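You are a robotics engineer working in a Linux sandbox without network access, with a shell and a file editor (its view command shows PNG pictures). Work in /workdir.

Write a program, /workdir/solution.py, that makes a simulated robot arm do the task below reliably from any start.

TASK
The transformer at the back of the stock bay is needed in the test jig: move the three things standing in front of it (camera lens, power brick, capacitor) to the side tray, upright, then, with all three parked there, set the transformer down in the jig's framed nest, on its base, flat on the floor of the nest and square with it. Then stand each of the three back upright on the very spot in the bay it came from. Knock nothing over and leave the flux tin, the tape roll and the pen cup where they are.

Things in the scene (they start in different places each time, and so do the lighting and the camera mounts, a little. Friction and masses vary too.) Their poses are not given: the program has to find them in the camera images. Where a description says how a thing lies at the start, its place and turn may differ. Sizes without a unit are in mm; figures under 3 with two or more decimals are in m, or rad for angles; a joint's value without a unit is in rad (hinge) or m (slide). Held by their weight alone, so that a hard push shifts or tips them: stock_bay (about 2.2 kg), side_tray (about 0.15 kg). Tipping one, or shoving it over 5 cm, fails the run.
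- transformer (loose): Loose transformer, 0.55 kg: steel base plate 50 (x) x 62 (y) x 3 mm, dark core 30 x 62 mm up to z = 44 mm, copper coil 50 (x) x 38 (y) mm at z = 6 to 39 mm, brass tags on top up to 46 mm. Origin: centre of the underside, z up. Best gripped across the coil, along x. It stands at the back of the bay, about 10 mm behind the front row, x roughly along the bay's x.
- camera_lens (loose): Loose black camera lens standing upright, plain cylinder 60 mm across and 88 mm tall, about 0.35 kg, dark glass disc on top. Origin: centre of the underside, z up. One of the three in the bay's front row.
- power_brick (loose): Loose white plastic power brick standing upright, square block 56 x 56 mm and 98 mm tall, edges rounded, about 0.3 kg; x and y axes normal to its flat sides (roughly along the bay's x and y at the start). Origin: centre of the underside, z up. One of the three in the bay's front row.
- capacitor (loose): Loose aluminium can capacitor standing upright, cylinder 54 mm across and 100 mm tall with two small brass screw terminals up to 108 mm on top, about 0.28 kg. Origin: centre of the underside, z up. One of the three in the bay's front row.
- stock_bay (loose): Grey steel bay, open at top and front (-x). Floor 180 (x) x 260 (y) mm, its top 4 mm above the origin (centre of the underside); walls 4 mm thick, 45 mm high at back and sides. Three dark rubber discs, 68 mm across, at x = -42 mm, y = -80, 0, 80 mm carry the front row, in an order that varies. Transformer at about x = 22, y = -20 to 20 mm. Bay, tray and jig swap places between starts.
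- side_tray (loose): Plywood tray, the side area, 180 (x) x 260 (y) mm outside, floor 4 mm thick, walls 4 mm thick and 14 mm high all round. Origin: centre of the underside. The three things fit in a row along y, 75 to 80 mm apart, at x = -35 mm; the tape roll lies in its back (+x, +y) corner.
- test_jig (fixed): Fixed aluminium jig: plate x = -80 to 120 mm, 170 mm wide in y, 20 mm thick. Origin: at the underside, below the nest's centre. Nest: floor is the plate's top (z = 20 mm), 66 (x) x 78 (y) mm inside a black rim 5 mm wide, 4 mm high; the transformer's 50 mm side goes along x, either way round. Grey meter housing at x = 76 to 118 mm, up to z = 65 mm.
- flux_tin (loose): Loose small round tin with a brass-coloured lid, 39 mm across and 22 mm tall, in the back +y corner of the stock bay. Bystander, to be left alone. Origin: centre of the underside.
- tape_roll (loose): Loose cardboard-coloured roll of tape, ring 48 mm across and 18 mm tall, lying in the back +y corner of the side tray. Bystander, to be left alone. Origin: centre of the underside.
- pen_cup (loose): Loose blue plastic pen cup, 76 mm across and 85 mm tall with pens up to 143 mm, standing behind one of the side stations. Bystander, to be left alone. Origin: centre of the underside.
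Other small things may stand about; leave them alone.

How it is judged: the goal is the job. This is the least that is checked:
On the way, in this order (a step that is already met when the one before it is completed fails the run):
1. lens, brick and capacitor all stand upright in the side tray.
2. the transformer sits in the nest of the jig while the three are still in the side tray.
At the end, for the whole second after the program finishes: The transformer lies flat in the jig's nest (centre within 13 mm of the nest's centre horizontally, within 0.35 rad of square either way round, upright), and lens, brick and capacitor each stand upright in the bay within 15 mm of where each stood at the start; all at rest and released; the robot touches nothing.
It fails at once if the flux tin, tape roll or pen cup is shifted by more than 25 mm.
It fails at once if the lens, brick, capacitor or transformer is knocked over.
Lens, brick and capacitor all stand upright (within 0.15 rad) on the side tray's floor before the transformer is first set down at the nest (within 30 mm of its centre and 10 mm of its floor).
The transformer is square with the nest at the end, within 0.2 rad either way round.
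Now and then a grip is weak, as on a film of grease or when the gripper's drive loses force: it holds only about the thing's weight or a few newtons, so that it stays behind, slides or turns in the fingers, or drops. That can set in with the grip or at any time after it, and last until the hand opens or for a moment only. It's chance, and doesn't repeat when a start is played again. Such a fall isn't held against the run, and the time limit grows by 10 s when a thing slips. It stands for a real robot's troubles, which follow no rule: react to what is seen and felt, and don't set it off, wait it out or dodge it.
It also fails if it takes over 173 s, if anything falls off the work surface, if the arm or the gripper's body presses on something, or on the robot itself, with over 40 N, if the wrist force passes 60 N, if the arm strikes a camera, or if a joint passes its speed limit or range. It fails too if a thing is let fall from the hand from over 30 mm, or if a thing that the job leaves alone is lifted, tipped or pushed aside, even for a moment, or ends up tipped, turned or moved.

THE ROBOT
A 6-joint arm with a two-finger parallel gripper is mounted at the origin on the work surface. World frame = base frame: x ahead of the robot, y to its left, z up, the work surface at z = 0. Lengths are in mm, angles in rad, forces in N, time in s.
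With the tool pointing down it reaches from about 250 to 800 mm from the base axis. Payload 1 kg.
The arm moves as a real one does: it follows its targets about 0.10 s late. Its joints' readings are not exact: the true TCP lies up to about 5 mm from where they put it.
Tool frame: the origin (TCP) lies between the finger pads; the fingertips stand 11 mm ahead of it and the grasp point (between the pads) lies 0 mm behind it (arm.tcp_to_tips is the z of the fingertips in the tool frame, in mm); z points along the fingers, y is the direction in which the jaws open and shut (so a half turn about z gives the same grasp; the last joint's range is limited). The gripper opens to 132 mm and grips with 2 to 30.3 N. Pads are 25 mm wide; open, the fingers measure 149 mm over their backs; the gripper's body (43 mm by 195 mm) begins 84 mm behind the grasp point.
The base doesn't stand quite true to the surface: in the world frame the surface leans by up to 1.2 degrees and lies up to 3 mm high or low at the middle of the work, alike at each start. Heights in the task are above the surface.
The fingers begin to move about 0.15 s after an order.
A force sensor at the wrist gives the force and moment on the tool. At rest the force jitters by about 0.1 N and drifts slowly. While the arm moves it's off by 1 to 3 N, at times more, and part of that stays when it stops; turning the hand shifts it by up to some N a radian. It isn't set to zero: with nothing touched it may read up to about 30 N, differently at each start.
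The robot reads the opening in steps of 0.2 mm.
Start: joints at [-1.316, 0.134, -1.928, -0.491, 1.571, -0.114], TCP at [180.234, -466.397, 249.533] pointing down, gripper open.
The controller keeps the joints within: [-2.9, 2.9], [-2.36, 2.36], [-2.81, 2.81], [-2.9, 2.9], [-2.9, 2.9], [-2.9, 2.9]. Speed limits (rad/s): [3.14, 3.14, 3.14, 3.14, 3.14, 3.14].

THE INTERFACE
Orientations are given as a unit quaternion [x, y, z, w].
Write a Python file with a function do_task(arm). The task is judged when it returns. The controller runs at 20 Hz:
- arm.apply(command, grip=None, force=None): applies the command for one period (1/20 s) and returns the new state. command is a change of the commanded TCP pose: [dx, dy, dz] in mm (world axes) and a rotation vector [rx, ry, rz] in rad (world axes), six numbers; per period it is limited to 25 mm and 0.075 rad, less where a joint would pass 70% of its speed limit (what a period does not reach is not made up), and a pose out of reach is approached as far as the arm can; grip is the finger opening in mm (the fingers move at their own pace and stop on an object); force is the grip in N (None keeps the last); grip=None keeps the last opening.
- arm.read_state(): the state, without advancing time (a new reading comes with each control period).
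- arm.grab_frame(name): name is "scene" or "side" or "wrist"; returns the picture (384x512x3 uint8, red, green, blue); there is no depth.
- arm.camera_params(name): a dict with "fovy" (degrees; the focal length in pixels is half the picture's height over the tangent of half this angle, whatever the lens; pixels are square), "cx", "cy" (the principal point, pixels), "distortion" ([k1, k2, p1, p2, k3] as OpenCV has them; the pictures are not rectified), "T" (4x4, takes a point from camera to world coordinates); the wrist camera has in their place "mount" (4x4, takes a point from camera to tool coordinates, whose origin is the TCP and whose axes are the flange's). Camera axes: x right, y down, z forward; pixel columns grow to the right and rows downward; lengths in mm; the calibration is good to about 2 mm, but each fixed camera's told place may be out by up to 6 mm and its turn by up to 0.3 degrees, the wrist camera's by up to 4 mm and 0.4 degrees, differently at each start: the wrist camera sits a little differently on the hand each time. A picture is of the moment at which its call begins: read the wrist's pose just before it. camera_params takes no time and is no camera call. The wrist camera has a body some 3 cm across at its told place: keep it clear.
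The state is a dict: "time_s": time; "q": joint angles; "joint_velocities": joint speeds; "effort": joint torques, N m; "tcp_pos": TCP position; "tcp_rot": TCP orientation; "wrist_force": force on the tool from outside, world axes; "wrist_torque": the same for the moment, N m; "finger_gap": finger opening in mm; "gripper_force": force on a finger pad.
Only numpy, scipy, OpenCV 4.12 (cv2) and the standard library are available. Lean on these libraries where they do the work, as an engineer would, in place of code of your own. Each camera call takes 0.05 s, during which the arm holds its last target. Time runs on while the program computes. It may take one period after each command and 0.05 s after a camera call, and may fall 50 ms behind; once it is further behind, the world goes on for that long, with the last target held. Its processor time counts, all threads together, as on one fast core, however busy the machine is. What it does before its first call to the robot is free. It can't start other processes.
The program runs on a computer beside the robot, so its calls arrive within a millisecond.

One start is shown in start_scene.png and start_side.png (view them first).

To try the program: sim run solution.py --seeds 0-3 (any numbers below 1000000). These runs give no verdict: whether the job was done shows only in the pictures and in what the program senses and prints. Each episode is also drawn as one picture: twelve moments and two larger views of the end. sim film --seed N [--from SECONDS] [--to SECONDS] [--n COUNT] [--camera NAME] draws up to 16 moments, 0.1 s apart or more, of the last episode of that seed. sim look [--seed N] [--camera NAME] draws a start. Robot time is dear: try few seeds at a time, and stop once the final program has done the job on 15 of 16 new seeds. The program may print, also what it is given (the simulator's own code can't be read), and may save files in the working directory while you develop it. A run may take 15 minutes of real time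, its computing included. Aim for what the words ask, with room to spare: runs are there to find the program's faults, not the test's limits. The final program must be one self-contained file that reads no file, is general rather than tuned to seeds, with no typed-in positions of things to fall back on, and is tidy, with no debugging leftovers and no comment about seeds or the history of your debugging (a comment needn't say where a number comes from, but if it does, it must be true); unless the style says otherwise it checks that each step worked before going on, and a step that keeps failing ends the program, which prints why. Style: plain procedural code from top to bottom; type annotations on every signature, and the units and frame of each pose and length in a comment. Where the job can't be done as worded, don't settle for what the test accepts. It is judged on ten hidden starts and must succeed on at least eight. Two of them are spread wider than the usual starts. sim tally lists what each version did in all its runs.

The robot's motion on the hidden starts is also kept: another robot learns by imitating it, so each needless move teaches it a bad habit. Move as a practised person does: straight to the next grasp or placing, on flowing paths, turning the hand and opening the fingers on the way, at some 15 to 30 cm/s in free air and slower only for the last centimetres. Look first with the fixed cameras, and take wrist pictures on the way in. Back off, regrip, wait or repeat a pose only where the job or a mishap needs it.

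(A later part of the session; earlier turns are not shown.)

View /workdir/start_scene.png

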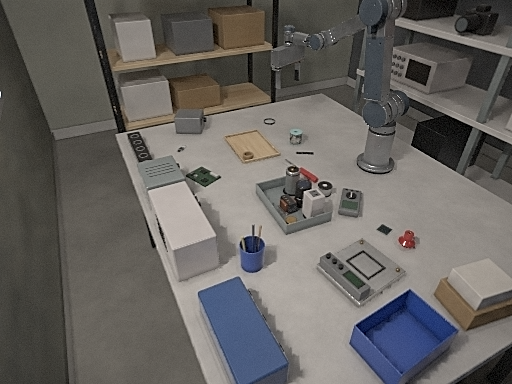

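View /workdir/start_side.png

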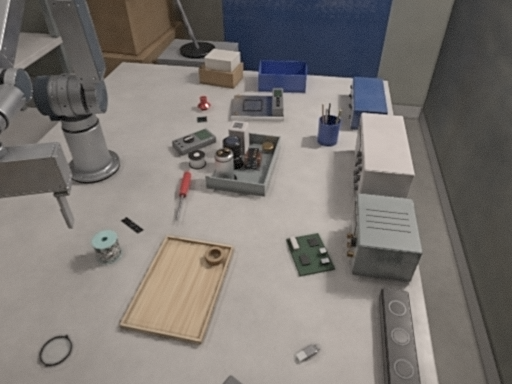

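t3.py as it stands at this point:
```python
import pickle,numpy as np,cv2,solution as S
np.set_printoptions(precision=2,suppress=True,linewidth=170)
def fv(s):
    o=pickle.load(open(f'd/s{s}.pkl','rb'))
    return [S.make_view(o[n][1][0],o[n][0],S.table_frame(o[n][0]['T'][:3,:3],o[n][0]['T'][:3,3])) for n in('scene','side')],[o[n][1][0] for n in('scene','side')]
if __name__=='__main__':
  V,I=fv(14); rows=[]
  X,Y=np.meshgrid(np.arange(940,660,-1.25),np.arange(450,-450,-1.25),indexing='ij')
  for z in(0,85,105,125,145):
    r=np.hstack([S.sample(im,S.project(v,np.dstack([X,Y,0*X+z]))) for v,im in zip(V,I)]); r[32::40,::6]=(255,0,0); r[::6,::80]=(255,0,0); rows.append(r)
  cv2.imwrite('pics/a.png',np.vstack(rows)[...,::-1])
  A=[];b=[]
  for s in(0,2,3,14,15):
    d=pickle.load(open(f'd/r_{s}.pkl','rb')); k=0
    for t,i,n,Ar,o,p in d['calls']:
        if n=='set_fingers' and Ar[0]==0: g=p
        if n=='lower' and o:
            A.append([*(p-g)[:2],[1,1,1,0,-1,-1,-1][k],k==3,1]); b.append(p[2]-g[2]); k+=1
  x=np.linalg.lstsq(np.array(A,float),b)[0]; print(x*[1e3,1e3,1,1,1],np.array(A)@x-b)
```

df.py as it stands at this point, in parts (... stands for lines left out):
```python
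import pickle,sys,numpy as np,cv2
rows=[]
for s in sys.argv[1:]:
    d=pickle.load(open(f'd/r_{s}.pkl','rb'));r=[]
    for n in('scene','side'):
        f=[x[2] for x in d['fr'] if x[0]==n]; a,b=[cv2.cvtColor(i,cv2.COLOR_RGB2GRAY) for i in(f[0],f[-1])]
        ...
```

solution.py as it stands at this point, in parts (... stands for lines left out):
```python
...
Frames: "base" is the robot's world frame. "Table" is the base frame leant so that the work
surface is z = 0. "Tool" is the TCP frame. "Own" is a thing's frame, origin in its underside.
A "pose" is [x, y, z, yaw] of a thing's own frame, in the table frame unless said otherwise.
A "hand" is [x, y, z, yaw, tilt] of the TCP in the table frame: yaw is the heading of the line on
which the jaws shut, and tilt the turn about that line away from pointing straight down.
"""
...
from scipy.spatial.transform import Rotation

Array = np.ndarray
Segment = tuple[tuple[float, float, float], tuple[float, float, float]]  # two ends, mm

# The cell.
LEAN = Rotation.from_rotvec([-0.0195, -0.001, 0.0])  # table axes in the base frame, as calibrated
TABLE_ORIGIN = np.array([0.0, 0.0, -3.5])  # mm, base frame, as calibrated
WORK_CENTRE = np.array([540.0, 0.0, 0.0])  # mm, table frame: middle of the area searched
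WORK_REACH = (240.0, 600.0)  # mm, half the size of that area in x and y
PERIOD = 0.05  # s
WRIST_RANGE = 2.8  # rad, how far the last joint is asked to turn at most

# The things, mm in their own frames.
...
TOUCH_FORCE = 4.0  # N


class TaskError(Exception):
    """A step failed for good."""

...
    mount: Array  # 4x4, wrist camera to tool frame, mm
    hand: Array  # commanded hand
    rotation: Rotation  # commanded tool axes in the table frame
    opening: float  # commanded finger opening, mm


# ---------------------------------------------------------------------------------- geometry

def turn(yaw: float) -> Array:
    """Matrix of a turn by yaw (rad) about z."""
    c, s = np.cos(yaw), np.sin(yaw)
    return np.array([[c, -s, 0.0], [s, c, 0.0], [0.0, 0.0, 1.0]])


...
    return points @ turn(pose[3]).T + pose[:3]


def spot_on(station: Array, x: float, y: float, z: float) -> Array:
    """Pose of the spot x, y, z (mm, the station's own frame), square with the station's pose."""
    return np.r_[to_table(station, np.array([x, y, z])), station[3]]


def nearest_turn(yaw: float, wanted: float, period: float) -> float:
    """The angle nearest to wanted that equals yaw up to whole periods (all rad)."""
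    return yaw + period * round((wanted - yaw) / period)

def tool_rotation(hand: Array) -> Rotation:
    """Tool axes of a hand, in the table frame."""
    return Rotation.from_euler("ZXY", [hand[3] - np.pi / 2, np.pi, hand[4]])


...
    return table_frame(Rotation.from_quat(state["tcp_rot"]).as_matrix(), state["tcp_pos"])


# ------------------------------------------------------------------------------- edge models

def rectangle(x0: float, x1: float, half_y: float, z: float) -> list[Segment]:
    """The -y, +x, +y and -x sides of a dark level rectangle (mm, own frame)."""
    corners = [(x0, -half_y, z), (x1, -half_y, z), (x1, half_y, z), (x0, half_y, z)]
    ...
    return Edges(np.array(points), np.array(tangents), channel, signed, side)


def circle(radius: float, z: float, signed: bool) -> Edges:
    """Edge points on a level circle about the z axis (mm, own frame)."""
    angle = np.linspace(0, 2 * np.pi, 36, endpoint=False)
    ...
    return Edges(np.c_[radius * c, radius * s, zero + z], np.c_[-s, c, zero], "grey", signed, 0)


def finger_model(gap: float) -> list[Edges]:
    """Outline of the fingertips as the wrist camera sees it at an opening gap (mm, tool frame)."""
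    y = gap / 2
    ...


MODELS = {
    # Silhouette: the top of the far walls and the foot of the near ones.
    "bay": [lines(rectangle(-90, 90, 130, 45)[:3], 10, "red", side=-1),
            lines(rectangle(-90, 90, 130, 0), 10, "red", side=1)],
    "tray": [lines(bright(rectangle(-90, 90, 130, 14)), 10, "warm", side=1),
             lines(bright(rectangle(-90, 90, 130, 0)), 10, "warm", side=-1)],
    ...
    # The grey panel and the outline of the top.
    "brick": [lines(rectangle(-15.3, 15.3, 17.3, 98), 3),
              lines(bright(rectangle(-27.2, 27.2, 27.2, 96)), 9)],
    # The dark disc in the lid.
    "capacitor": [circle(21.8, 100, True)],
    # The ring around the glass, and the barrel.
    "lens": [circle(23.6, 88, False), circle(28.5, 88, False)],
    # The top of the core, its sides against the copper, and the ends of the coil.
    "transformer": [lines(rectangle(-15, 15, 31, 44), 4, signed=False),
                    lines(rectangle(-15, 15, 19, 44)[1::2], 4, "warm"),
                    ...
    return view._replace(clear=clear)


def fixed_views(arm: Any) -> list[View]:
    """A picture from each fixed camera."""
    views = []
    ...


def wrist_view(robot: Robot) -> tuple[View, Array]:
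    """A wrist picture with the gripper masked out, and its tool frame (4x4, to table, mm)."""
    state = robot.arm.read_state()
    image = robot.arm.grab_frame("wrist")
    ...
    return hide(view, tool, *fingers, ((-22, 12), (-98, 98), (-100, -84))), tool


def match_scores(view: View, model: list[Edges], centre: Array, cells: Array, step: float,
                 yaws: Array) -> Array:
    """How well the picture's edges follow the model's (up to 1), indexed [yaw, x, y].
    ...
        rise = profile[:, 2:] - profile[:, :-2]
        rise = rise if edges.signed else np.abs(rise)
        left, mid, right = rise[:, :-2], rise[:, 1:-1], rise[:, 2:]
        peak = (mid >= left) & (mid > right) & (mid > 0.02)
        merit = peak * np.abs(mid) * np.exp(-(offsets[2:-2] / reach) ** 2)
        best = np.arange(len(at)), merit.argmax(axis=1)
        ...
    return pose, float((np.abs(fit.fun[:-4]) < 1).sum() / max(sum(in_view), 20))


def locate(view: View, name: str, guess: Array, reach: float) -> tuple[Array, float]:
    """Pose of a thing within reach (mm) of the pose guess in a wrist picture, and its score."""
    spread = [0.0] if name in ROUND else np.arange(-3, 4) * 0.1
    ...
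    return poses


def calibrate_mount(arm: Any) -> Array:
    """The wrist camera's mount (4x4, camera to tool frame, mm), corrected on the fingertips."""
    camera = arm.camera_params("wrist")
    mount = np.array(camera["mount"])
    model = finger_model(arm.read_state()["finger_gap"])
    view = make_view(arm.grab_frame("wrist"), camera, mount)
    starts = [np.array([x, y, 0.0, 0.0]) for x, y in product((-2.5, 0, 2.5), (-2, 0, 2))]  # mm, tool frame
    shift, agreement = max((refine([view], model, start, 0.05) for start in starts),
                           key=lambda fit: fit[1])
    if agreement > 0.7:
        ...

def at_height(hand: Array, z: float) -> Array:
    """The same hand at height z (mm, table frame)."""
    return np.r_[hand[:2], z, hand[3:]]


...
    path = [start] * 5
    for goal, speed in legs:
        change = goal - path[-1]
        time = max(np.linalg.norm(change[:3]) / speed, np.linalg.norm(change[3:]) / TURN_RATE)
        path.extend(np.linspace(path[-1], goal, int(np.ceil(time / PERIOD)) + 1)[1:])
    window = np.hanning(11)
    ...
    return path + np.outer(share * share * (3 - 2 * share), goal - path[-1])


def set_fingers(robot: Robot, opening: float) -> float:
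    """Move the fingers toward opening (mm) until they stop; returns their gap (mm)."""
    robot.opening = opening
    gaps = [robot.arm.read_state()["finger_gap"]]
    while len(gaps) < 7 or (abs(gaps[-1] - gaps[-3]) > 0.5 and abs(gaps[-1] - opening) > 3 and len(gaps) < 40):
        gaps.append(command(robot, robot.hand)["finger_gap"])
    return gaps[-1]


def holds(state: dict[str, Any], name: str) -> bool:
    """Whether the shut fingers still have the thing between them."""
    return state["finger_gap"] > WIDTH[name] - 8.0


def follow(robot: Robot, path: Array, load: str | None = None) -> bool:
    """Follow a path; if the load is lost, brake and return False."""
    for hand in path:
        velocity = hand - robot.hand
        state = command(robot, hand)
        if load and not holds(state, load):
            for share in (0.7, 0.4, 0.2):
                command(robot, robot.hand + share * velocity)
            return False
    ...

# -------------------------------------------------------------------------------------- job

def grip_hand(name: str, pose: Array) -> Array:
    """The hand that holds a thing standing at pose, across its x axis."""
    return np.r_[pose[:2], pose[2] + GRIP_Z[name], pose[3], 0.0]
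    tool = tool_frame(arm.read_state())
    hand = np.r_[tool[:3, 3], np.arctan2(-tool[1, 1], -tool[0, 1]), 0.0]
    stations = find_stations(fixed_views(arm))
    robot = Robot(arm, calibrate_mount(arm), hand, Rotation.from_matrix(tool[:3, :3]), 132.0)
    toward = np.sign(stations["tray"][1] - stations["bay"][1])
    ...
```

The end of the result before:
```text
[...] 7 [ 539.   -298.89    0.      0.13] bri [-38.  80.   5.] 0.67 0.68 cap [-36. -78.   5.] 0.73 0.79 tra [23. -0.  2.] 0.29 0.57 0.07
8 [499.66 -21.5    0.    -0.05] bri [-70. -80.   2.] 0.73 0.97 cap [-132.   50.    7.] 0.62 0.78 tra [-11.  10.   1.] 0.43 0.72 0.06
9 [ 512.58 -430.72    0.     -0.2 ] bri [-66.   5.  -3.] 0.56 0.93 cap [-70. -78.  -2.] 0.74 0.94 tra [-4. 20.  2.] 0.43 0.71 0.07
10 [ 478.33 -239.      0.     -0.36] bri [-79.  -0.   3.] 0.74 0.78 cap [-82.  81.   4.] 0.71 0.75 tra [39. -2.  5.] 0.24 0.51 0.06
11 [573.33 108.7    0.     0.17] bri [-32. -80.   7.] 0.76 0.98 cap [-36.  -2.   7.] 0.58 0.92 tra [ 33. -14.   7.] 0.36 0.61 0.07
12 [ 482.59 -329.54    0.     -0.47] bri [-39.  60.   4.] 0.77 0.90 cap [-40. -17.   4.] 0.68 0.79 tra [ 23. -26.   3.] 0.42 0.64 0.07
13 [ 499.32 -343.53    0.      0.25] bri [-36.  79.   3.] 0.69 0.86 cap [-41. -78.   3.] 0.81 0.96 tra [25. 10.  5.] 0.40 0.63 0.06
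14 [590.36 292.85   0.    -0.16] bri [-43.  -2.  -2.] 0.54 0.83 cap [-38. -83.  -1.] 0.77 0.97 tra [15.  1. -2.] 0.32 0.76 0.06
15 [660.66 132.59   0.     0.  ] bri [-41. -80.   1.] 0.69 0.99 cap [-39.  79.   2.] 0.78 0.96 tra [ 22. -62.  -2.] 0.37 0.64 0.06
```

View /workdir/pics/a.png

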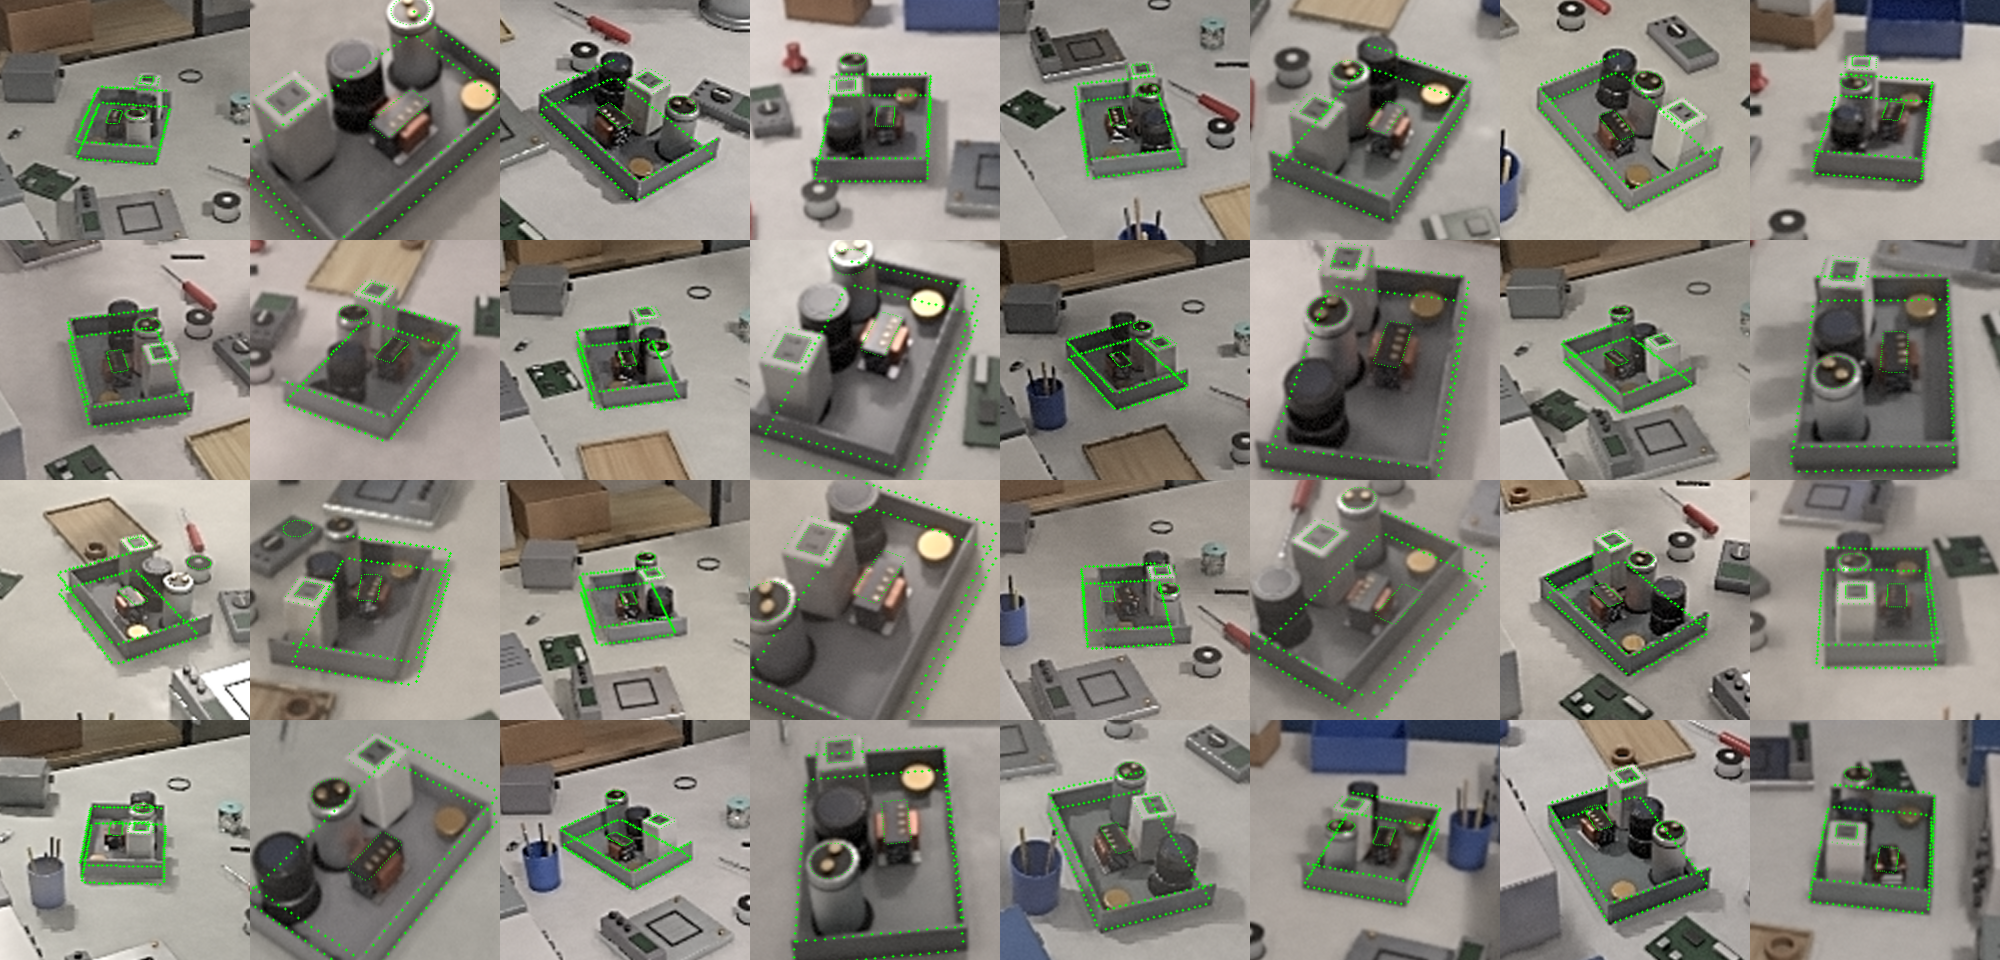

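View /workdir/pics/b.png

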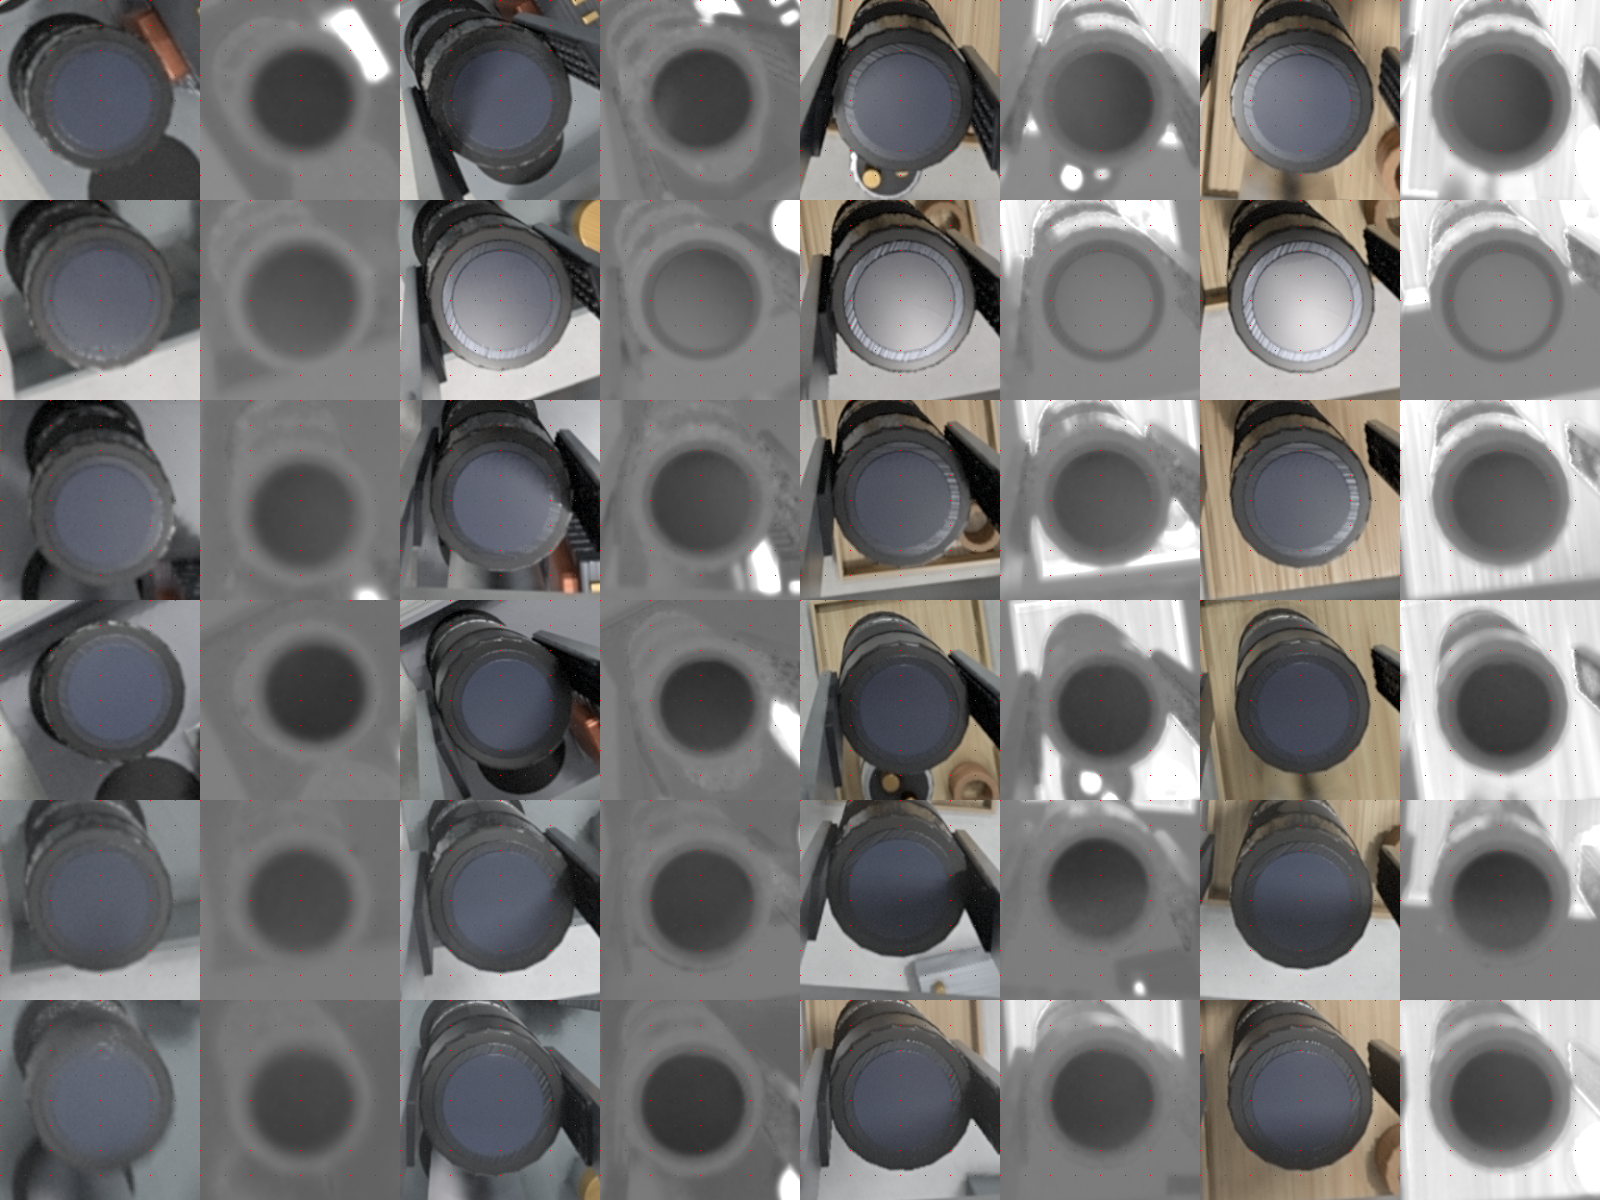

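```bash
cd /workdir; python3 - <<'E'
s=open('solution.py').read()
def rep(a,b):
    global s
    assert s.count(a)==1,(a,s.count(a)); s=s.replace(a,b)
def between(a,b,new):
    global s
    i=s.index(a); j=s.index(b,i) if b else len(s); s=s[:i]+new+s[j:]
between("WRIST_RANGE =","class TaskError",'''WRIST_RANGE = 2.78  # rad, how far the last joint is asked to turn at most

# The things, mm in their own frames.
WIDTH = {"lens": 60.0, "brick": 56.0, "capacitor": 54.0, "transformer": 50.0}  # between the jaws
HEIGHT = {"lens": 88.0, "brick": 98.0, "capacitor": 108.0, "transformer": 46.0}
# Height of the TCP in a grip: over the centre of mass and, in the row, over the transformer.
GRIP_Z = {"lens": 63.0, "brick": 63.0, "capacitor": 63.0, "transformer": 25.0}
ROUND = ("lens", "capacitor")
FLOOR_Z = 4.0  # top of the floor of bay and tray
ROW_X, ROW_PITCH = -42.0, 80.0  # the discs in the bay
TRANSFORMER_X = 22.0  # in the bay
PARK_X, PARK_PITCH = -35.0, 78.0  # the places in the tray
NEST_Z = 20.0  # floor of the jig's nest

# Motion and checks.
FAST, VERTICAL, NEAR, CREEP = 280.0, 190.0, 80.0, 20.0  # mm/s
TURN_RATE = 1.0  # rad/s
TRAVEL_Z, CARRY_Z = 172.0, 158.0  # mm, table frame: TCP between stations, empty and loaded
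JAW_ROOM = 28.0  # mm by which the open fingers are wider than a thing
GRIP_FORCE, TOUCH_FORCE, BUMP_FORCE = 30.0, 4.0, 10.0  # N
SEEN = 0.3  # least score at which a thing counts as seen
ATTEMPTS = 4  # at moving one thing


''')
rep('''    opening: float  # commanded finger opening, mm
''','''    opening: float  # commanded finger opening, mm


class Target(NamedTuple):
    """Where a thing is to stand."""
    station: str
    spot: Array  # [x, y, z, yaw], mm and rad in the station's own frame
    tolerance: float  # mm along each of the station's x and y
''')
between("def spot_on","def nearest_turn",'''def compose(pose: Array, spot: Array) -> Array:
    """Table pose of spot, a pose (mm, rad) in the own frame of a thing at pose."""
    return np.r_[to_table(pose, spot[:3]), pose[3] + spot[3]]


def relative(pose: Array, other: Array) -> Array:
    """The table pose other as a pose (mm, rad) in the own frame of a thing at pose."""
    return np.r_[(other[:3] - pose[:3]) @ turn(pose[3]), other[3] - pose[3]]


''')
between("def circle","def finger_model",'''def circle(radius: float, z: float, count: int, channel: str = "grey",
           signed: bool = True) -> Edges:
    """Edge points round a dark level disc on the z axis (mm, own frame)."""
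    angle = np.linspace(0, 2 * np.pi, count, endpoint=False)
    c, s, zero = np.cos(angle), np.sin(angle), np.zeros(count)
    return Edges(np.c_[radius * c, radius * s, zero + z], np.c_[-s, c, zero], channel, signed, 0)


''')
rep('''    # Silhouette: the top of the far walls and the foot of the near ones.''','''    # Silhouettes: the top of the far walls, the foot of the near ones, the bay's open front.''')
rep('''lines(rectangle(-90, 90, 130, 0), 10, "red", side=1)],''','''lines(rectangle(-90, 90, 130, 0)[:3], 10, "red", side=1),
            lines(rectangle(-90, 90, 130, 3)[3:], 10, "red")],''')
between("    # The dark disc in the lid","    # The top of the core",'''    # The dark disc in the lid, and the rim.
    "capacitor": [circle(21.8, 100, 48), circle(25, 100, 16, signed=False)],
    # The blue glass, the ring around it, and the barrel.
    "lens": [circle(20.5, 88, 48, "warm"), circle(24, 88, 24, signed=False),
             circle(28.5, 88, 24, signed=False)],
''')
rep("(mid > 0.02)","(mid > 0.008)")
between("def locate","def calibrate_mount",'''def shows_brass(view: View, pose: Array) -> bool:
    """Whether the lid of a capacitor at pose has its terminals, unlike other dark discs."""
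    lid = circle(12, HEIGHT["capacitor"], 36).points  # mm, own frame
    warm = sample(view.channels["warm"], project(view, to_table(pose, lid))[None])
    return np.ptp(warm) > 0.3


def locate(view: View, name: str, guess: Array, reach: float, swing: float = 0.3,
           rises: tuple[float, ...] = (0.0,)) -> tuple[Array, float]:
    """Pose of an upright thing in a wrist picture, and its score.

    It is sought within reach (mm) and swing (rad) of the pose guess, raised by each of rises (mm).
    """
    yaws = guess[3] + (np.zeros(1) if name in ROUND else np.arange(-swing, swing + 0.01, 0.1))
    fits = [search([view], MODELS[name], guess[:3] + [0, 0, rise], (reach, reach), 1.2, yaws)
            for rise in rises]
    rough, score = max(fits, key=lambda fit: fit[1])
    pose, _ = refine([view], MODELS[name], rough, 20.0)
    if name in ROUND:
        pose[3] = guess[3]
    return pose, score if name != "capacitor" or shows_brass(view, pose) else 0.0


def update_station(view: View, name: str, guess: Array) -> Array:
    """A station's pose improved by a wrist picture; the pose guess if too little of it shows."""
    pose, _ = search([view], MODELS[name], guess[:3], (16, 16), 2.0, guess[3:])
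    pose, agreement = refine([view], MODELS[name], pose, 20.0)
    return pose if agreement > 0.45 and abs(pose[3] - guess[3]) < 0.1 else guess


def find_stations(views: list[View]) -> dict[str, Array]:
    """Poses of bay, tray and jig from the fixed cameras."""
    poses = {}
    for name in ("bay", "tray", "jig"):
        pose, score = search(views, MODELS[name], WORK_CENTRE, WORK_REACH, 4.0,
                             np.arange(-0.9, 0.91, 0.1))
        if score < SEEN:
            raise TaskError(f"the fixed cameras do not show the {name}")
        poses[name], _ = refine(views, MODELS[name], pose, 0.05)
        poses[name][2] = 0.0
    return poses


def find_stock(views: list[View], bay: Array) -> dict[str, Array]:
    """Poses of the four things in a bay at the given pose, from the fixed cameras."""
    middle = compose(bay, np.array([ROW_X, 0, FLOOR_Z, 0]))
    yaws = bay[3] + np.array([-0.15, 0, 0.15])
    brick, score = search(views, MODELS["brick"], middle[:3], (90, 130), 2.0, yaws)
    if score < SEEN:
        raise TaskError("the fixed cameras do not show the brick in the bay")
    # The brick is the plainest to see, so the other two discs are measured off from it.
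    discs = sorted((-ROW_PITCH, 0, ROW_PITCH), key=lambda y: abs(y - relative(bay, brick)[1]))
    others = [compose(np.r_[brick[:3], bay[3]], np.array([0, y - discs[0], 0, 0]))
              for y in discs[1:]]
    lens, capacitor = sorted(others, key=lambda pose: search(
        views, MODELS["capacitor"], pose[:3], (12, 12), 2.0, pose[3:])[1])
    back = compose((brick + lens + capacitor) / 3, np.array([TRANSFORMER_X - ROW_X, 0, 0, 0]))
    transformer, _ = search(views, MODELS["transformer"], back[:3], (24, 70), 2.0, yaws)
    return {"lens": lens, "brick": brick, "capacitor": capacitor, "transformer": transformer}


''')
rep('''    starts = [np.array([x, y, 0.0, 0.0]) for x, y in product((-2.5, 0, 2.5), (-2, 0, 2))]  # mm, tool frame
''','''    # Shifts (mm, tool frame) of the fingers from where the told mount puts them.
    starts = [np.array([x, y, 0.0, 0.0]) for x, y in product((-2.5, 0, 2.5), repeat=2)]
''')
between("def set_fingers","def holds",'''def set_fingers(robot: Robot, opening: float) -> float:
    """Move the fingers to opening (mm) or until they stop on something; returns their gap (mm)."""
    robot.opening = opening
    gaps = []
    for _ in range(40):
        gaps.append(command(robot, robot.hand)["finger_gap"])
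        if abs(gaps[-1] - opening) < 3 or (len(gaps) > 5 and abs(gaps[-1] - gaps[-3]) < 0.5):
            break
    return gaps[-1]


''')
rep('''    """Follow a path; if the load is lost, brake and return False."""''','''    """Follow a path of hands; if the thing named load is lost, brake and return False."""''')
rep('''            for share in (0.7''','''            robot.opening = WIDTH[load] + JAW_ROOM
            for share in (0.7''')
between("def grip_hand",None,'''def grip_hand(name: str, pose: Array, yaw: float) -> Array:
    """The hand that holds a thing at pose across its x axis, the way round nearer to yaw (rad)."""
    return np.r_[pose[:2], pose[2] + GRIP_Z[name], nearest_turn(pose[3], yaw, np.pi), 0.0]


def grip_yaw(robot: Robot, pose: Array) -> float:
    """The hand's yaw (rad) for a thing at pose: the least turn that the last joint can make."""
    yaw = nearest_turn(pose[3], robot.hand[3], np.pi)
    swing = np.arctan2(pose[1], pose[0]) - np.arctan2(robot.hand[1], robot.hand[0])
    joint = robot.arm.read_state()["q"][5] + swing - (yaw - robot.hand[3])
    return yaw + np.pi * np.sign(joint) if abs(joint) > WRIST_RANGE else yaw


def carry_height(poses: dict[str, Array], name: str, goal: Array) -> float:
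    """TCP height (mm, table frame) at which a thing clears the others on its way to goal."""
    way = np.linspace(poses[name][:2], goal[:2], 100)
    tops = [poses[other][2] + HEIGHT[other] for other in HEIGHT
            if other != name and np.linalg.norm(way - poses[other][:2], axis=1).min() < 72]
    return max([CARRY_Z] + [top + 45 + GRIP_Z[name] for top in tops])


def hold_in_view(view: View, hand: Array, name: str, slides: tuple[float, ...]) -> tuple[Array, float]:
    """Pose of the held thing relative to the hand of a wrist picture, and its score.

    slides (mm) are the depths below its proper place in the fingers at which it is sought.
    """
    guess = hand[:4] - [0, 0, GRIP_Z[name], 0]
    pose, score = locate(view, name, guess, 12, 0.0, tuple(-slide for slide in slides))
    return relative(hand, pose), score


def relocate(robot: Robot, name: str) -> Array:
    """Pose of a thing that is not where it should be, looked for from above the hand's place."""
    robot.opening = WIDTH[name] + 2 * JAW_ROOM
    follow(robot, plan(robot.hand, [(at_height(robot.hand, TRAVEL_Z + 50), VERTICAL)]))
    guess = at_height(robot.hand, 0.0)[:4]
    for _ in range(ATTEMPTS):  # it may still be rocking
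        view, _ = wrist_view(robot)
        pose, score = locate(view, name, guess, 110, np.pi / 2, (FLOOR_Z, NEST_Z))
        if score > SEEN:
            return pose
        follow(robot, np.tile(robot.hand, (6, 1)))
    raise TaskError(f"the {name} is not standing upright anywhere near the hand")


def pick(robot: Robot, poses: dict[str, Array], name: str) -> bool:
    """Go to a thing, correct its pose on the way in, and grip it; False if that did not work."""
    goal = grip_hand(name, poses[name], grip_yaw(robot, poses[name]))
    if np.linalg.norm(goal[:2] - robot.hand[:2]) < 12 and robot.hand[2] < goal[2] + 50 \\
            and abs(goal[3] - robot.hand[3]) < 0.3:  # the fingers are still around it
        path = plan(robot.hand, [(goal, NEAR)])
    else:
        clear = at_height(robot.hand, max(robot.hand[2], CARRY_Z))
        path = plan(robot.hand, [(clear, VERTICAL), (at_height(goal, TRAVEL_Z), FAST),
                                 (at_height(goal, goal[2] + 20), VERTICAL), (goal, NEAR)])
        look = arrival(path)
        follow(robot, path[:look // 2])
        robot.opening = WIDTH[name] + JAW_ROOM
        follow(robot, path[look // 2:look])
        pose, score = locate(wrist_view(robot)[0], name, poses[name], 50 if name == "transformer" else 28)
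        if score < SEEN:
            poses[name] = relocate(robot, name)
            return False
        poses[name] = pose
        path = bend(path[look:], grip_hand(name, pose, goal[3]))
    if not lower(robot, path, BUMP_FORCE) and abs(set_fingers(robot, 0.0) - WIDTH[name]) < 5:
        return True
    set_fingers(robot, WIDTH[name] + JAW_ROOM)
    poses[name] = relocate(robot, name)
    return False


def has_slipped(view: View, hand: Array, name: str, hold: Array) -> bool:
    """Whether a wrist picture shows the held thing away from hold, its pose relative to the hand."""
    now, score = hold_in_view(view, hand, name, (0.0,))
    return score < SEEN / 2 or np.linalg.norm(now[:2] - hold[:2]) > 4.0


def descent(goal: Array, doubt: float) -> list[tuple[Array, float]]:
    """Legs down to just below the hand goal, slow from where contact may be, doubt (mm) over it."""
    return [(at_height(goal, goal[2] + doubt + 18), VERTICAL),
            (at_height(goal, goal[2] + doubt), NEAR), (at_height(goal, goal[2] - 10), CREEP)]


def set_down(robot: Robot, name: str, path: Array, floor: float) -> Array:
    """Lower the held thing along path until it stands, let go, and return its pose.

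    floor (mm, table frame) is the height of what it is to stand on.
    """
    slow = int(np.flatnonzero(np.r_[True, -np.diff(path[:, 2]) > 2.5 * CREEP * PERIOD])[-1])
    if lower(robot, path[:slow], BUMP_FORCE):
        path, slow = plan(robot.hand, [(path[-1], CREEP)]), 0
    lower(robot, path[slow:], TOUCH_FORCE)
    if robot.hand[2] > floor + HEIGHT[name] + 15:
        raise TaskError(f"something is in the way where the {name} is to stand")
    set_fingers(robot, WIDTH[name] + JAW_ROOM)
    view, hand = wrist_view(robot)
    pose, score = locate(view, name, at_height(hand, floor)[:4], 16)
    return pose if score > SEEN else relocate(robot, name)


def carry(robot: Robot, poses: dict[str, Array], name: str, target: Target) -> Array:
    """Take the gripped thing to its target and let go; returns the pose in which it ends up."""
    start = robot.hand
    hold, _ = hold_in_view(*wrist_view(robot), name, (0.0,))
    offset = np.r_[-hold[:2], 0, 0]  # mm, of the TCP from the thing, in the hand's axes
    spot = compose(poses[target.station], target.spot)
    goal = grip_hand(name, spot, grip_yaw(robot, spot))
    top = carry_height(poses, name, goal)
    path = plan(start, [(at_height(start, start[2] + 10), NEAR), (at_height(start, top), VERTICAL),
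                        (at_height(goal, top), FAST), *descent(goal, 7)])
    lifted = int(np.argmax(path[:, 2] > top - 25))
    look = max(arrival(path), lifted)

    # Lift. A thing that is already sliding goes back down for a fresh grip.
    if not follow(robot, path[:lifted], name):
        print(f"The {name} stayed behind.")
        return relocate(robot, name)
    if has_slipped(*wrist_view(robot), name, hold):
        print(f"The {name} is slipping; setting it back down.")
        return set_down(robot, name, plan(robot.hand, descent(start, 45)), poses[name][2])

    # Cross over, and look at the station and the grip on the way in.
    if not follow(robot, path[lifted:look], name):
        print(f"The {name} fell from the fingers.")
        return relocate(robot, name)
    view, hand = wrist_view(robot)
    if target.station != "bay":  # spots in the bay were measured when the things were picked
        poses[target.station] = update_station(hide_thing(view, name, hand), target.station,
                                               poses[target.station])
    spot = compose(poses[target.station], target.spot)
    goal = np.r_[compose(grip_hand(name, spot, goal[3]), offset), 0.0]
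    if has_slipped(view, hand, name, hold):
        print(f"The {name} has shifted in the fingers; feeling for the floor early.")
        return set_down(robot, name, plan(robot.hand, descent(goal, 45)), spot[2])
    return set_down(robot, name, bend(path[look:], at_height(goal, path[-1, 2])), spot[2])


def stands_at(poses: dict[str, Array], name: str, target: Target) -> bool:
    """Whether a thing was last seen on its target and, unless it is round, square with it."""
    error = relative(poses[target.station], poses[name]) - target.spot
    square = name in ROUND or abs(nearest_turn(error[3], 0.0, np.pi)) < 0.12
    return square and np.abs(error[:2]).max() < target.tolerance


def transfer(robot: Robot, poses: dict[str, Array], name: str, target: Target) -> Array:
    """Move a thing to its target, trying again after a mishap; returns the pose it came from."""
    origin = None
    for _ in range(ATTEMPTS):
        if not pick(robot, poses, name):
            print(f"Missed the {name}.")
            continue
        origin = poses[name] if origin is None else origin
        poses[name] = carry(robot, poses, name, target)
        if stands_at(poses, name, target):
            return origin
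        print(f"The {name} is not at its place in the {target.station} yet.")
    raise TaskError(f"could not stand the {name} in the {target.station} in {ATTEMPTS} attempts")


def run_job(arm: Any) -> None:
    """Look, clear the front row, move the transformer, and put the row back."""
    views = fixed_views(arm)
    poses = find_stations(views)
    poses |= find_stock(views, poses["bay"])
    state = arm.read_state()
    tool = tool_frame(state)
    robot = Robot(arm, calibrate_mount(arm), hand_of(tool), Rotation.from_matrix(tool[:3, :3]),
                  state["finger_gap"])

    # The thing nearest the tray goes to its far end, so that none passes over another.
    toward = np.copysign(1.0, poses["tray"][1] - poses["bay"][1])
    row = sorted(("lens", "brick", "capacitor"), key=lambda name: -toward * poses[name][1])
    homes = {}
    for name, side in zip(row, (toward, 0.0, -toward)):
        parking = Target("tray", np.array([PARK_X, side * PARK_PITCH, FLOOR_Z, 0]), 10.0)
        homes[name] = relative(poses["bay"], transfer(robot, poses, name, parking))

    transfer(robot, poses, "transformer", Target("jig", np.array([0, 0, NEST_Z, 0]), 6.5))

    for name in reversed(row):
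        transfer(robot, poses, name, Target("bay", homes[name], 7.0))
    follow(robot, plan(robot.hand, [(at_height(robot.hand, CARRY_Z), VERTICAL)]))


def do_task(arm: Any) -> None:
    """Do the job, or print why it could not be done."""
    cv2.setNumThreads(1)
    try:
        run_job(arm)
        print("Done: the transformer is in the jig and the front row is back in the bay.")
    except TaskError as error:
        print(f"Stopped: {error}.")
''')
# a hand is a 4-vector, like a pose
between('A "hand" is','"""\nfrom data','''A "hand" is the pose [x, y, z, yaw] of the TCP in the table frame, with the fingers pointing
down; its x axis is the line on which the jaws shut. A "path" holds one hand per control period.
''')
rep('Rotation.from_euler("ZXY", [hand[3] - np.pi / 2, np.pi, hand[4]])','Rotation.from_euler("ZX", [hand[3] - np.pi / 2, np.pi])')
rep("nearest_turn(pose[3], yaw, np.pi), 0.0]","nearest_turn(pose[3], yaw, np.pi)]")
rep("np.r_[compose(grip_hand(name, spot, goal[3]), offset), 0.0]","compose(grip_hand(name, spot, goal[3]), offset)")
s=s.replace(")[:4]",")").replace("hand[:4]","hand").replace("np.linalg.norm(change[3:])","abs(change[3])").replace("z, hand[3:]]","z, hand[3]]")
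between("def hold_in_view","def relocate",'''def hold_in_view(view: View, hand: Array, name: str) -> tuple[Array, float]:
    """Pose (mm, rad) of the held thing relative to the hand of a wrist picture, and its score."""
    pose, score = locate(view, name, at_height(hand, hand[2] - GRIP_Z[name]), 12, 0.0)
    return relative(hand, pose), score


''')
s=s.replace(", name, (0.0,))",", name)")
rep('''

# ------------------------------------------------------------------------------- edge''','''

def hand_of(tool: Array) -> Array:
    """The hand of a tool frame (4x4, tool to table frame, mm)."""
    return np.r_[tool[:3, 3], np.arctan2(-tool[1, 1], -tool[0, 1])]


# ------------------------------------------------------------------------------- edge''')
between("def hide(","def fixed_views",'''def hide(view: View, hand: Array, boxes: list[Box]) -> View:
    """The view without what boxes (mm, relative to the hand) cover."""
    clear = view.clear.copy()
    for box in boxes:
        corners = project(view, to_table(hand, np.array(list(product(*box)))))
        cv2.fillConvexPoly(clear, cv2.convexHull(corners.astype(np.int32)), 0)
    return view._replace(clear=clear)


def hide_thing(view: View, name: str, hand: Array) -> View:
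    """The view without the thing that the hand holds."""
    x, z = WIDTH[name] / 2 + 1, GRIP_Z[name]
    return hide(view, hand, [((-x, x), (-33, 33), (-z, HEIGHT[name] - z))])


''')
between('''    """A wrist picture with the gripper''',"def match_scores",'''    """A wrist picture with the gripper masked out, and the hand at which it was taken."""
    state = robot.arm.read_state()
    image = robot.arm.grab_frame("wrist")
    tool, x = tool_frame(state), state["finger_gap"] / 2
    view = make_view(image, robot.arm.camera_params("wrist"), tool @ robot.mount)
    fingers = [((side * x, side * (x + 11)), (-14, 14), (-11, 84)) for side in (-1, 1)]
    body = ((-98, 98), (-12, 22), (84, 100))
    return hide(view, hand_of(tool), [*fingers, body]), hand_of(tool)


''')
rep("  # two ends, mm\n","  # two ends, mm\nBox = tuple[tuple[float, float], ...]  # the x, y and z range, mm\n")
open('solution.py','w').write(s)
E
cat > t5.py <<'E'
from t3 import *
import sys
cv2.setNumThreads(1)
for s in range(16):
    V,I=fv(s); bay=S.find_stations(V)['bay']; P=S.find_stock(V,bay)
    print(s,bay,*[(k[:3],S.relative(bay,p)[:2].round().tolist()) for k,p in P.items()],[round(S.search(V,S.MODELS['capacitor'],P[k][:3],(12,12),2.,bay[3:])[1],2) for k in('lens','capacitor')])
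E
cat > t6.py <<'E'
import pickle,numpy as np,cv2,solution as S,time
np.set_printoptions(precision=1,suppress=True,linewidth=200); cv2.setNumThreads(1)
def wv(d,i):
    mount=[c[4] for c in d['calls'] if c[2]=='calibrate_mount'][0]; n,st,im=d['fr'][i]
    class A:
        read_state=lambda s:st; grab_frame=lambda s,n:im; camera_params=lambda s,n:d['cams'][n]
    return S.wrist_view(type('R',(),dict(arm=A(),mount=mount)))
if __name__=='__main__':
 for s in(0,2,3,12,14,15):
    d=pickle.load(open(f'd/r_{s}.pkl','rb')); L={c[1]:c for c in d['calls'] if c[2]=='locate'}
    for k in range(7):
        i=3+4*k
        if i+3 not in L: break
        n=L[i+1][3][0]; g=L[i+1][4][0].copy(); g[2]=4
        p,a=S.locate(wv(d,i)[0],n,g,28); v,h=wv(d,i+1); p2,_=S.locate(v,n,g,12); h1,b=S.hold_in_view(v,h,n); h2,c=S.hold_in_view(*wv(d,i+2),n)
        v,h=wv(d,i+3); q,e=S.locate(v,n,S.at_height(h,20 if k==3 else 4),16)
        print(s,n[:4],'%.2f %.2f %.2f %.2f'%(a,b,c,e),'far-near',(p-p2)[:2],'hold',h1[:2],'d',(h2-h1)[:2],'rel',(S.relative(h,q)-h1)[:2],end=' ')
        if k==3:
            j0=d['calls'][0][4]['jig']; v2,hh=wv(d,i+2); j=S.update_station(S.hide_thing(v2,n,hh),'jig',j0); j2=S.update_station(S.hide_thing(v,n,h),'jig',j); print('JIG',(j-j0)[:2],(j2-j)[:2],S.relative(j2,q)[:2],end='')
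        print()
    out=[]
    for n,i in[('lens',15),('brick',15),('capacitor',15),('transformer',31),('transformer',19)]:
        if i<len(d['fr'])-3: v,h=wv(d,i); t=time.process_time(); out.append('%s %.2f (%.2fs)'%(n,S.locate(v,n,S.at_height(h,0),110,np.pi/2,(4,20))[1],time.process_time()-t))
    print('  absent:',out)
E
python3 t5.py; python3 t6.py
```

```text
0 [ 475.51 -399.61    0.     -0.59] ('len', [-42.0, 8.0]) ('bri', [-42.0, -72.0]) ('cap', [-42.0, 88.0]) ('tra', [22.0, 12.0]) [0.32, 0.47]
1 [444.06 209.76   0.     0.11] ('len', [-42.0, -82.0]) ('bri', [-42.0, -2.0]) ('cap', [-42.0, 78.0]) ('tra', [18.0, -11.0]) [0.34, 0.77]
2 [556.72 -89.93   0.    -0.33] ('len', [-42.0, 80.0]) ('bri', [-42.0, -80.0]) ('cap', [-42.0, -0.0]) ('tra', [16.0, -0.0]) [0.2, 0.76]
3 [500.93 290.85   0.     0.04] ('len', [-35.0, -78.0]) ('bri', [-35.0, 82.0]) ('cap', [-35.0, 2.0]) ('tra', [29.0, 11.0]) [0.33, 0.75]
4 [547.75  69.51   0.    -0.31] ('len', [-44.0, -81.0]) ('bri', [-44.0, 79.0]) ('cap', [-44.0, -1.0]) ('tra', [23.0, 17.0]) [-0.03, 0.77]
5 [ 544.01 -318.49    0.     -0.2 ] ('len', [-63.0, 13.0]) ('bri', [-63.0, -67.0]) ('cap', [-63.0, 93.0]) ('tra', [-2.0, 24.0]) [0.28, 0.33]
6 [ 511.69 -363.82    0.      0.08] ('len', [-46.0, -77.0]) ('bri', [-46.0, 83.0]) ('cap', [-46.0, 3.0]) ('tra', [19.0, 14.0]) [0.24, 0.78]
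7 [ 539.95 -298.59    0.      0.13] ('len', [-42.0, -1.0]) ('bri', [-42.0, 79.0]) ('cap', [-42.0, -81.0]) ('tra', [22.0, -1.0]) [0.19, 0.68]
8 [500.48 -21.58   0.    -0.05] ('len', [-68.0, 1.0]) ('bri', [-68.0, -79.0]) ('cap', [-68.0, 81.0]) ('tra', [-13.0, 11.0]) [0.14, 0.62]
9 [ 512.56 -430.86    0.     -0.2 ] ('len', [-61.0, 84.0]) ('bri', [-61.0, 4.0]) ('cap', [-61.0, -76.0]) ('tra', [-3.0, 21.0]) [0.24, 0.68]
10 [ 440.79 -224.21    0.     -0.37] ('len', [-36.0, -78.0]) ('bri', [-36.0, 2.0]) ('cap', [-36.0, 82.0]) ('tra', [41.0, -4.0]) [0.16, 0.65]
11 [581.99 109.82   0.     0.2 ] ('len', [-46.0, 83.0]) ('bri', [-46.0, -77.0]) ('cap', [-46.0, 3.0]) ('tra', [21.0, -14.0]) [0.35, 0.48]
12 [ 483.01 -329.96    0.     -0.48] ('len', [-39.0, -100.0]) ('bri', [-39.0, 60.0]) ('cap', [-39.0, -20.0]) ('tra', [23.0, -24.0]) [0.17, 0.62]
13 [ 500.13 -343.33    0.      0.25] ('len', [-34.0, -1.0]) ('bri', [-34.0, 79.0]) ('cap', [-34.0, -81.0]) ('tra', [21.0, 7.0]) [0.09, 0.75]
0 capa 0.92 0.70 0.70 0.78 far-near [ 0.6 -0.5] hold [-0.8 -0.3] d [-0.2 -0.4] rel [1.4 1.2] 
0 lens 0.67 0.61 0.55 0.66 far-near [ 0.6 -0.1] hold [-1.  -0.1] d [ 0.4 -0.3] rel [1.5 3.2] 
0 bric 0.95 0.69 0.60 0.72 far-near [-0.8 -0.1] hold [-0.3  2.1] d [-0.2  0. ] rel [ 0.9 -1.4] 
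0 tran 0.78 0.72 0.77 0.85 far-near [-0.2  0.6] hold [-0.3 -0.3] d [-0.1  0.1] rel [ 1.2 -0.1] JIG [7.1 0.8] [-0.8  0.1] [1.9 0.1]
0 bric 0.94 0.67 0.68 0.80 far-near [ 0.2 -0.1] hold [-0.8 -0.5] d [0.3 0. ] rel [1.6 0.9] 
0 lens 0.67 0.57 0.62 0.71 far-near [0.6 0.2] hold [-0.6 -0.2] d [-0.3  0.2] rel [1.6 1.1] 
0 capa 0.93 0.68 0.66 0.86 far-near [0.7 0.6] hold [-0.8 -0.5] d [-0.   0.2] rel [1.7 0.7] 
  absent: ['lens 0.19 (0.07s)', 'brick 0.45 (0.46s)', 'capacitor 0.00 (0.04s)', 'transformer 0.36 (0.70s)', 'transformer 0.45 (0.68s)']
2 lens 0.50 0.30 0.28 0.35 far-near [3.5 3.2] hold [-3.6 -3.2] d [4.9 7.6] rel [ 2.7 -3.4] 
2 capa 0.90 0.72 0.71 0.87 far-near [-0.5 -1.9] hold [-0.4  1.5] d [-0.1 -0.3] rel [1.3 0.6] 
2 bric 0.94 0.64 0.56 0.60 far-near [-1.1 -0.9] hold [0.  2.5] d [ 0.2 -0. ] rel [ 1.  -0.7] 
2 tran 0.82 0.66 0.79 0.81 far-near [-1.1 -1.4] hold [-0.1  2. ] d [ 0.  -0.7] rel [ 0.7 -1. ] JIG [-2.8 -9.2] [-0.7  0.8] [ 2.  -0.2]
2 bric 0.83 0.51 0.56 0.78 far-near [-0.5  0.5] hold [-0.   0.7] d [ 0.3 -0.1] rel [ 1.2 -1.9] 
2 capa 0.97 0.64 0.63 0.90 far-near [ 0.2 -0.3] hold [-0.7  0. ] d [ 0.2 -0.6] rel [ 1.7 -0.9] 
2 lens 0.41 0.28 0.34 0.43 far-near [2.9 1. ] hold [-1.5 -5.5] d [1.5 4.6] rel [7.  4.7] 
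  absent: ['lens 0.19 (0.06s)', 'brick 0.50 (0.48s)', 'capacitor 0.00 (0.05s)', 'transformer 0.34 (0.72s)', 'transformer 0.39 (0.73s)']
3 lens 0.59 0.55 0.49 0.62 far-near [1.7 0.5] hold [-1.   4.7] d [ 0.  -0.1] rel [1.9 1.9] 
3 capa 0.94 0.58 0.69 0.81 far-near [0.7 0.8] hold [-1.  -0.6] d [ 0.1 -0.1] rel [2.7 1.6] 
3 bric 0.90 0.63 0.54 0.81 far-near [ 0.4 -0.1] hold [-0.6 -0.4] d [ 0.1 -0.1] rel [1.5 1.8] 
3 tran 0.76 0.60 0.73 0.77 far-near [-0.1 -0. ] hold [-0.5 -0.2] d [ 0.2 -1.3] rel [ 1.  -0.5] JIG [0.4 2.7] [-0.8 -0.5] [ 1.6 -0.6]
3 bric 0.91 0.69 0.58 0.69 far-near [ 0.  -1.1] hold [-0.6  0.9] d [-0.1 -0.2] rel [1.5 0.8] 
3 capa 0.91 0.69 0.62 0.79 far-near [ 1.1 -0. ] hold [-1.  -0.3] d [-0.  0.] rel [2.  1.5] 
3 lens 0.62 0.52 0.53 0.60 far-near [ 0.6 -0.9] hold [-0.8 -0.2] d [-0.2  0.3] rel [1.8 2.3] 
  absent: ['lens 0.23 (0.06s)', 'brick 0.49 (0.45s)', 'capacitor 0.00 (0.03s)', 'transformer 0.40 (0.66s)', 'transformer 0.39 (0.69s)']
12 bric 0.95 0.59 0.72 0.79 far-near [ 0.2 -0.1] hold [-0.8 -0. ] d [ 0.  -0.1] rel [1.3 3.6] 
12 capa 0.92 0.59 0.60 0.76 far-near [ 0.8 -1.1] hold [-1.  -0.1] d [ 0.1 -0.1] rel [1.8 1.5] 
12 lens 0.71 0.55 0.54 0.70 far-near [ 5.8 -4.1] hold [-3.9 -3.1] d [ 3.8 -1.4] rel [4.7 5. ] 
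12 tran 0.81 0.67 0.82 0.83 far-near [0.3 1.6] hold [-0.5 -1.4] d [-0.2 -0.2] rel [1.1 2.9] JIG [7.9 0.2] [-1.6 -0.5] [2.4 2. ]
12 lens 0.63 0.56 0.58 0.67 far-near [-0.5  0.4] hold [-2.9  4.2] d [-0.1 -3.7] rel [3.1 7.9] 
12 capa 0.89 0.63 0.60 0.76 far-near [ 0.2 -1.8] hold [-0.8 -0.5] d [0.  0.1] rel [1.  1.2] 
12 bric 0.88 0.66 0.50 0.70 far-near [-0.  -0.6] hold [-0.4  0.1] d [-0.1 -0.1] rel [ 1.4 -0.2] 
  absent: ['lens 0.23 (0.06s)', 'brick 0.47 (0.51s)', 'capacitor 0.00 (0.04s)', 'transformer 0.44 (0.73s)', 'transformer 0.36 (0.72s)']
14 capa 0.93 0.65 0.70 0.73 far-near [ 1.2 -0. ] hold [-0.9 -0.1] d [-0.  -0.1] rel [-0.1  1.2] 
14 bric 0.93 0.71 0.60 0.59 far-near [-0.2 -0.8] hold [-0.6 -0.6] d [-0.   0.4] rel [1.2 2.5] 
14 lens 0.54 0.56 0.55 0.59 far-near [-0.3 -0.4] hold [-0.5  0.5] d [-0.2 -0.3] rel [1.  0.9] 
14 tran 0.72 0.75 0.73 0.81 far-near [-0.3 -1.3] hold [-0.4 -1.2] d [-0.4 -0.5] rel [1.4 2.2] JIG [ 4.8 -2.1] [-0.8  0.2] [2.2 0.6]
14 lens 0.59 0.52 0.51 0.63 far-near [-0.1 -0.5] hold [-0.9 -0.3] d [-0.8 -0. ] rel [2.1 4.4] 
14 bric 0.89 0.62 0.65 0.79 far-near [ 0.5 -1.3] hold [-0.9  0.3] d [-0.  -0.1] rel [1.8 2.6] 
14 capa 0.82 0.70 0.65 0.72 far-near [ 1.6 -1.7] hold [-1.  -0.1] d [0.  0.1] rel [1.8 2. ] 
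  absent: ['lens 0.19 (0.05s)', 'brick 0.43 (0.44s)', 'capacitor 0.00 (0.04s)', 'transformer 0.34 (0.64s)', 'transformer 0.34 (0.69s)']
15 bric 0.87 0.68 0.49 0.64 far-near [0.2 2.4] hold [-0.6 -4.3] d [0.2 0. ] rel [1.3 1. ] 
15 lens 0.55 0.54 0.58 0.67 far-near [0.7 1.9] hold [-0.3 -1.2] d [ 0.3 -0.1] rel [ 0.9 -0.4] 
15 capa 0.85 0.53 0.54 0.71 far-near [-0.5  1.2] hold [ 0.9 -0.1] d [ 0.2 -0.1] rel [-0.8 -4.6] 
  absent: ['lens 0.20 (0.06s)', 'brick 0.52 (0.48s)', 'capacitor 0.00 (0.04s)']
Traceback (most recent call last):
  File "/workdir/t5.py", line 5, in <module>
    V,I=fv(s); bay=S.find_stations(V)['bay']; P=S.find_stock(V,bay)
                                                ~~~~~~~~~~~~^^^^^^^
  File "/workdir/solution.py", line 417, in find_stock
    raise TaskError("the fixed cameras do not show the brick in the bay")
solution.TaskError: the fixed cameras do not show the brick in the bay
```

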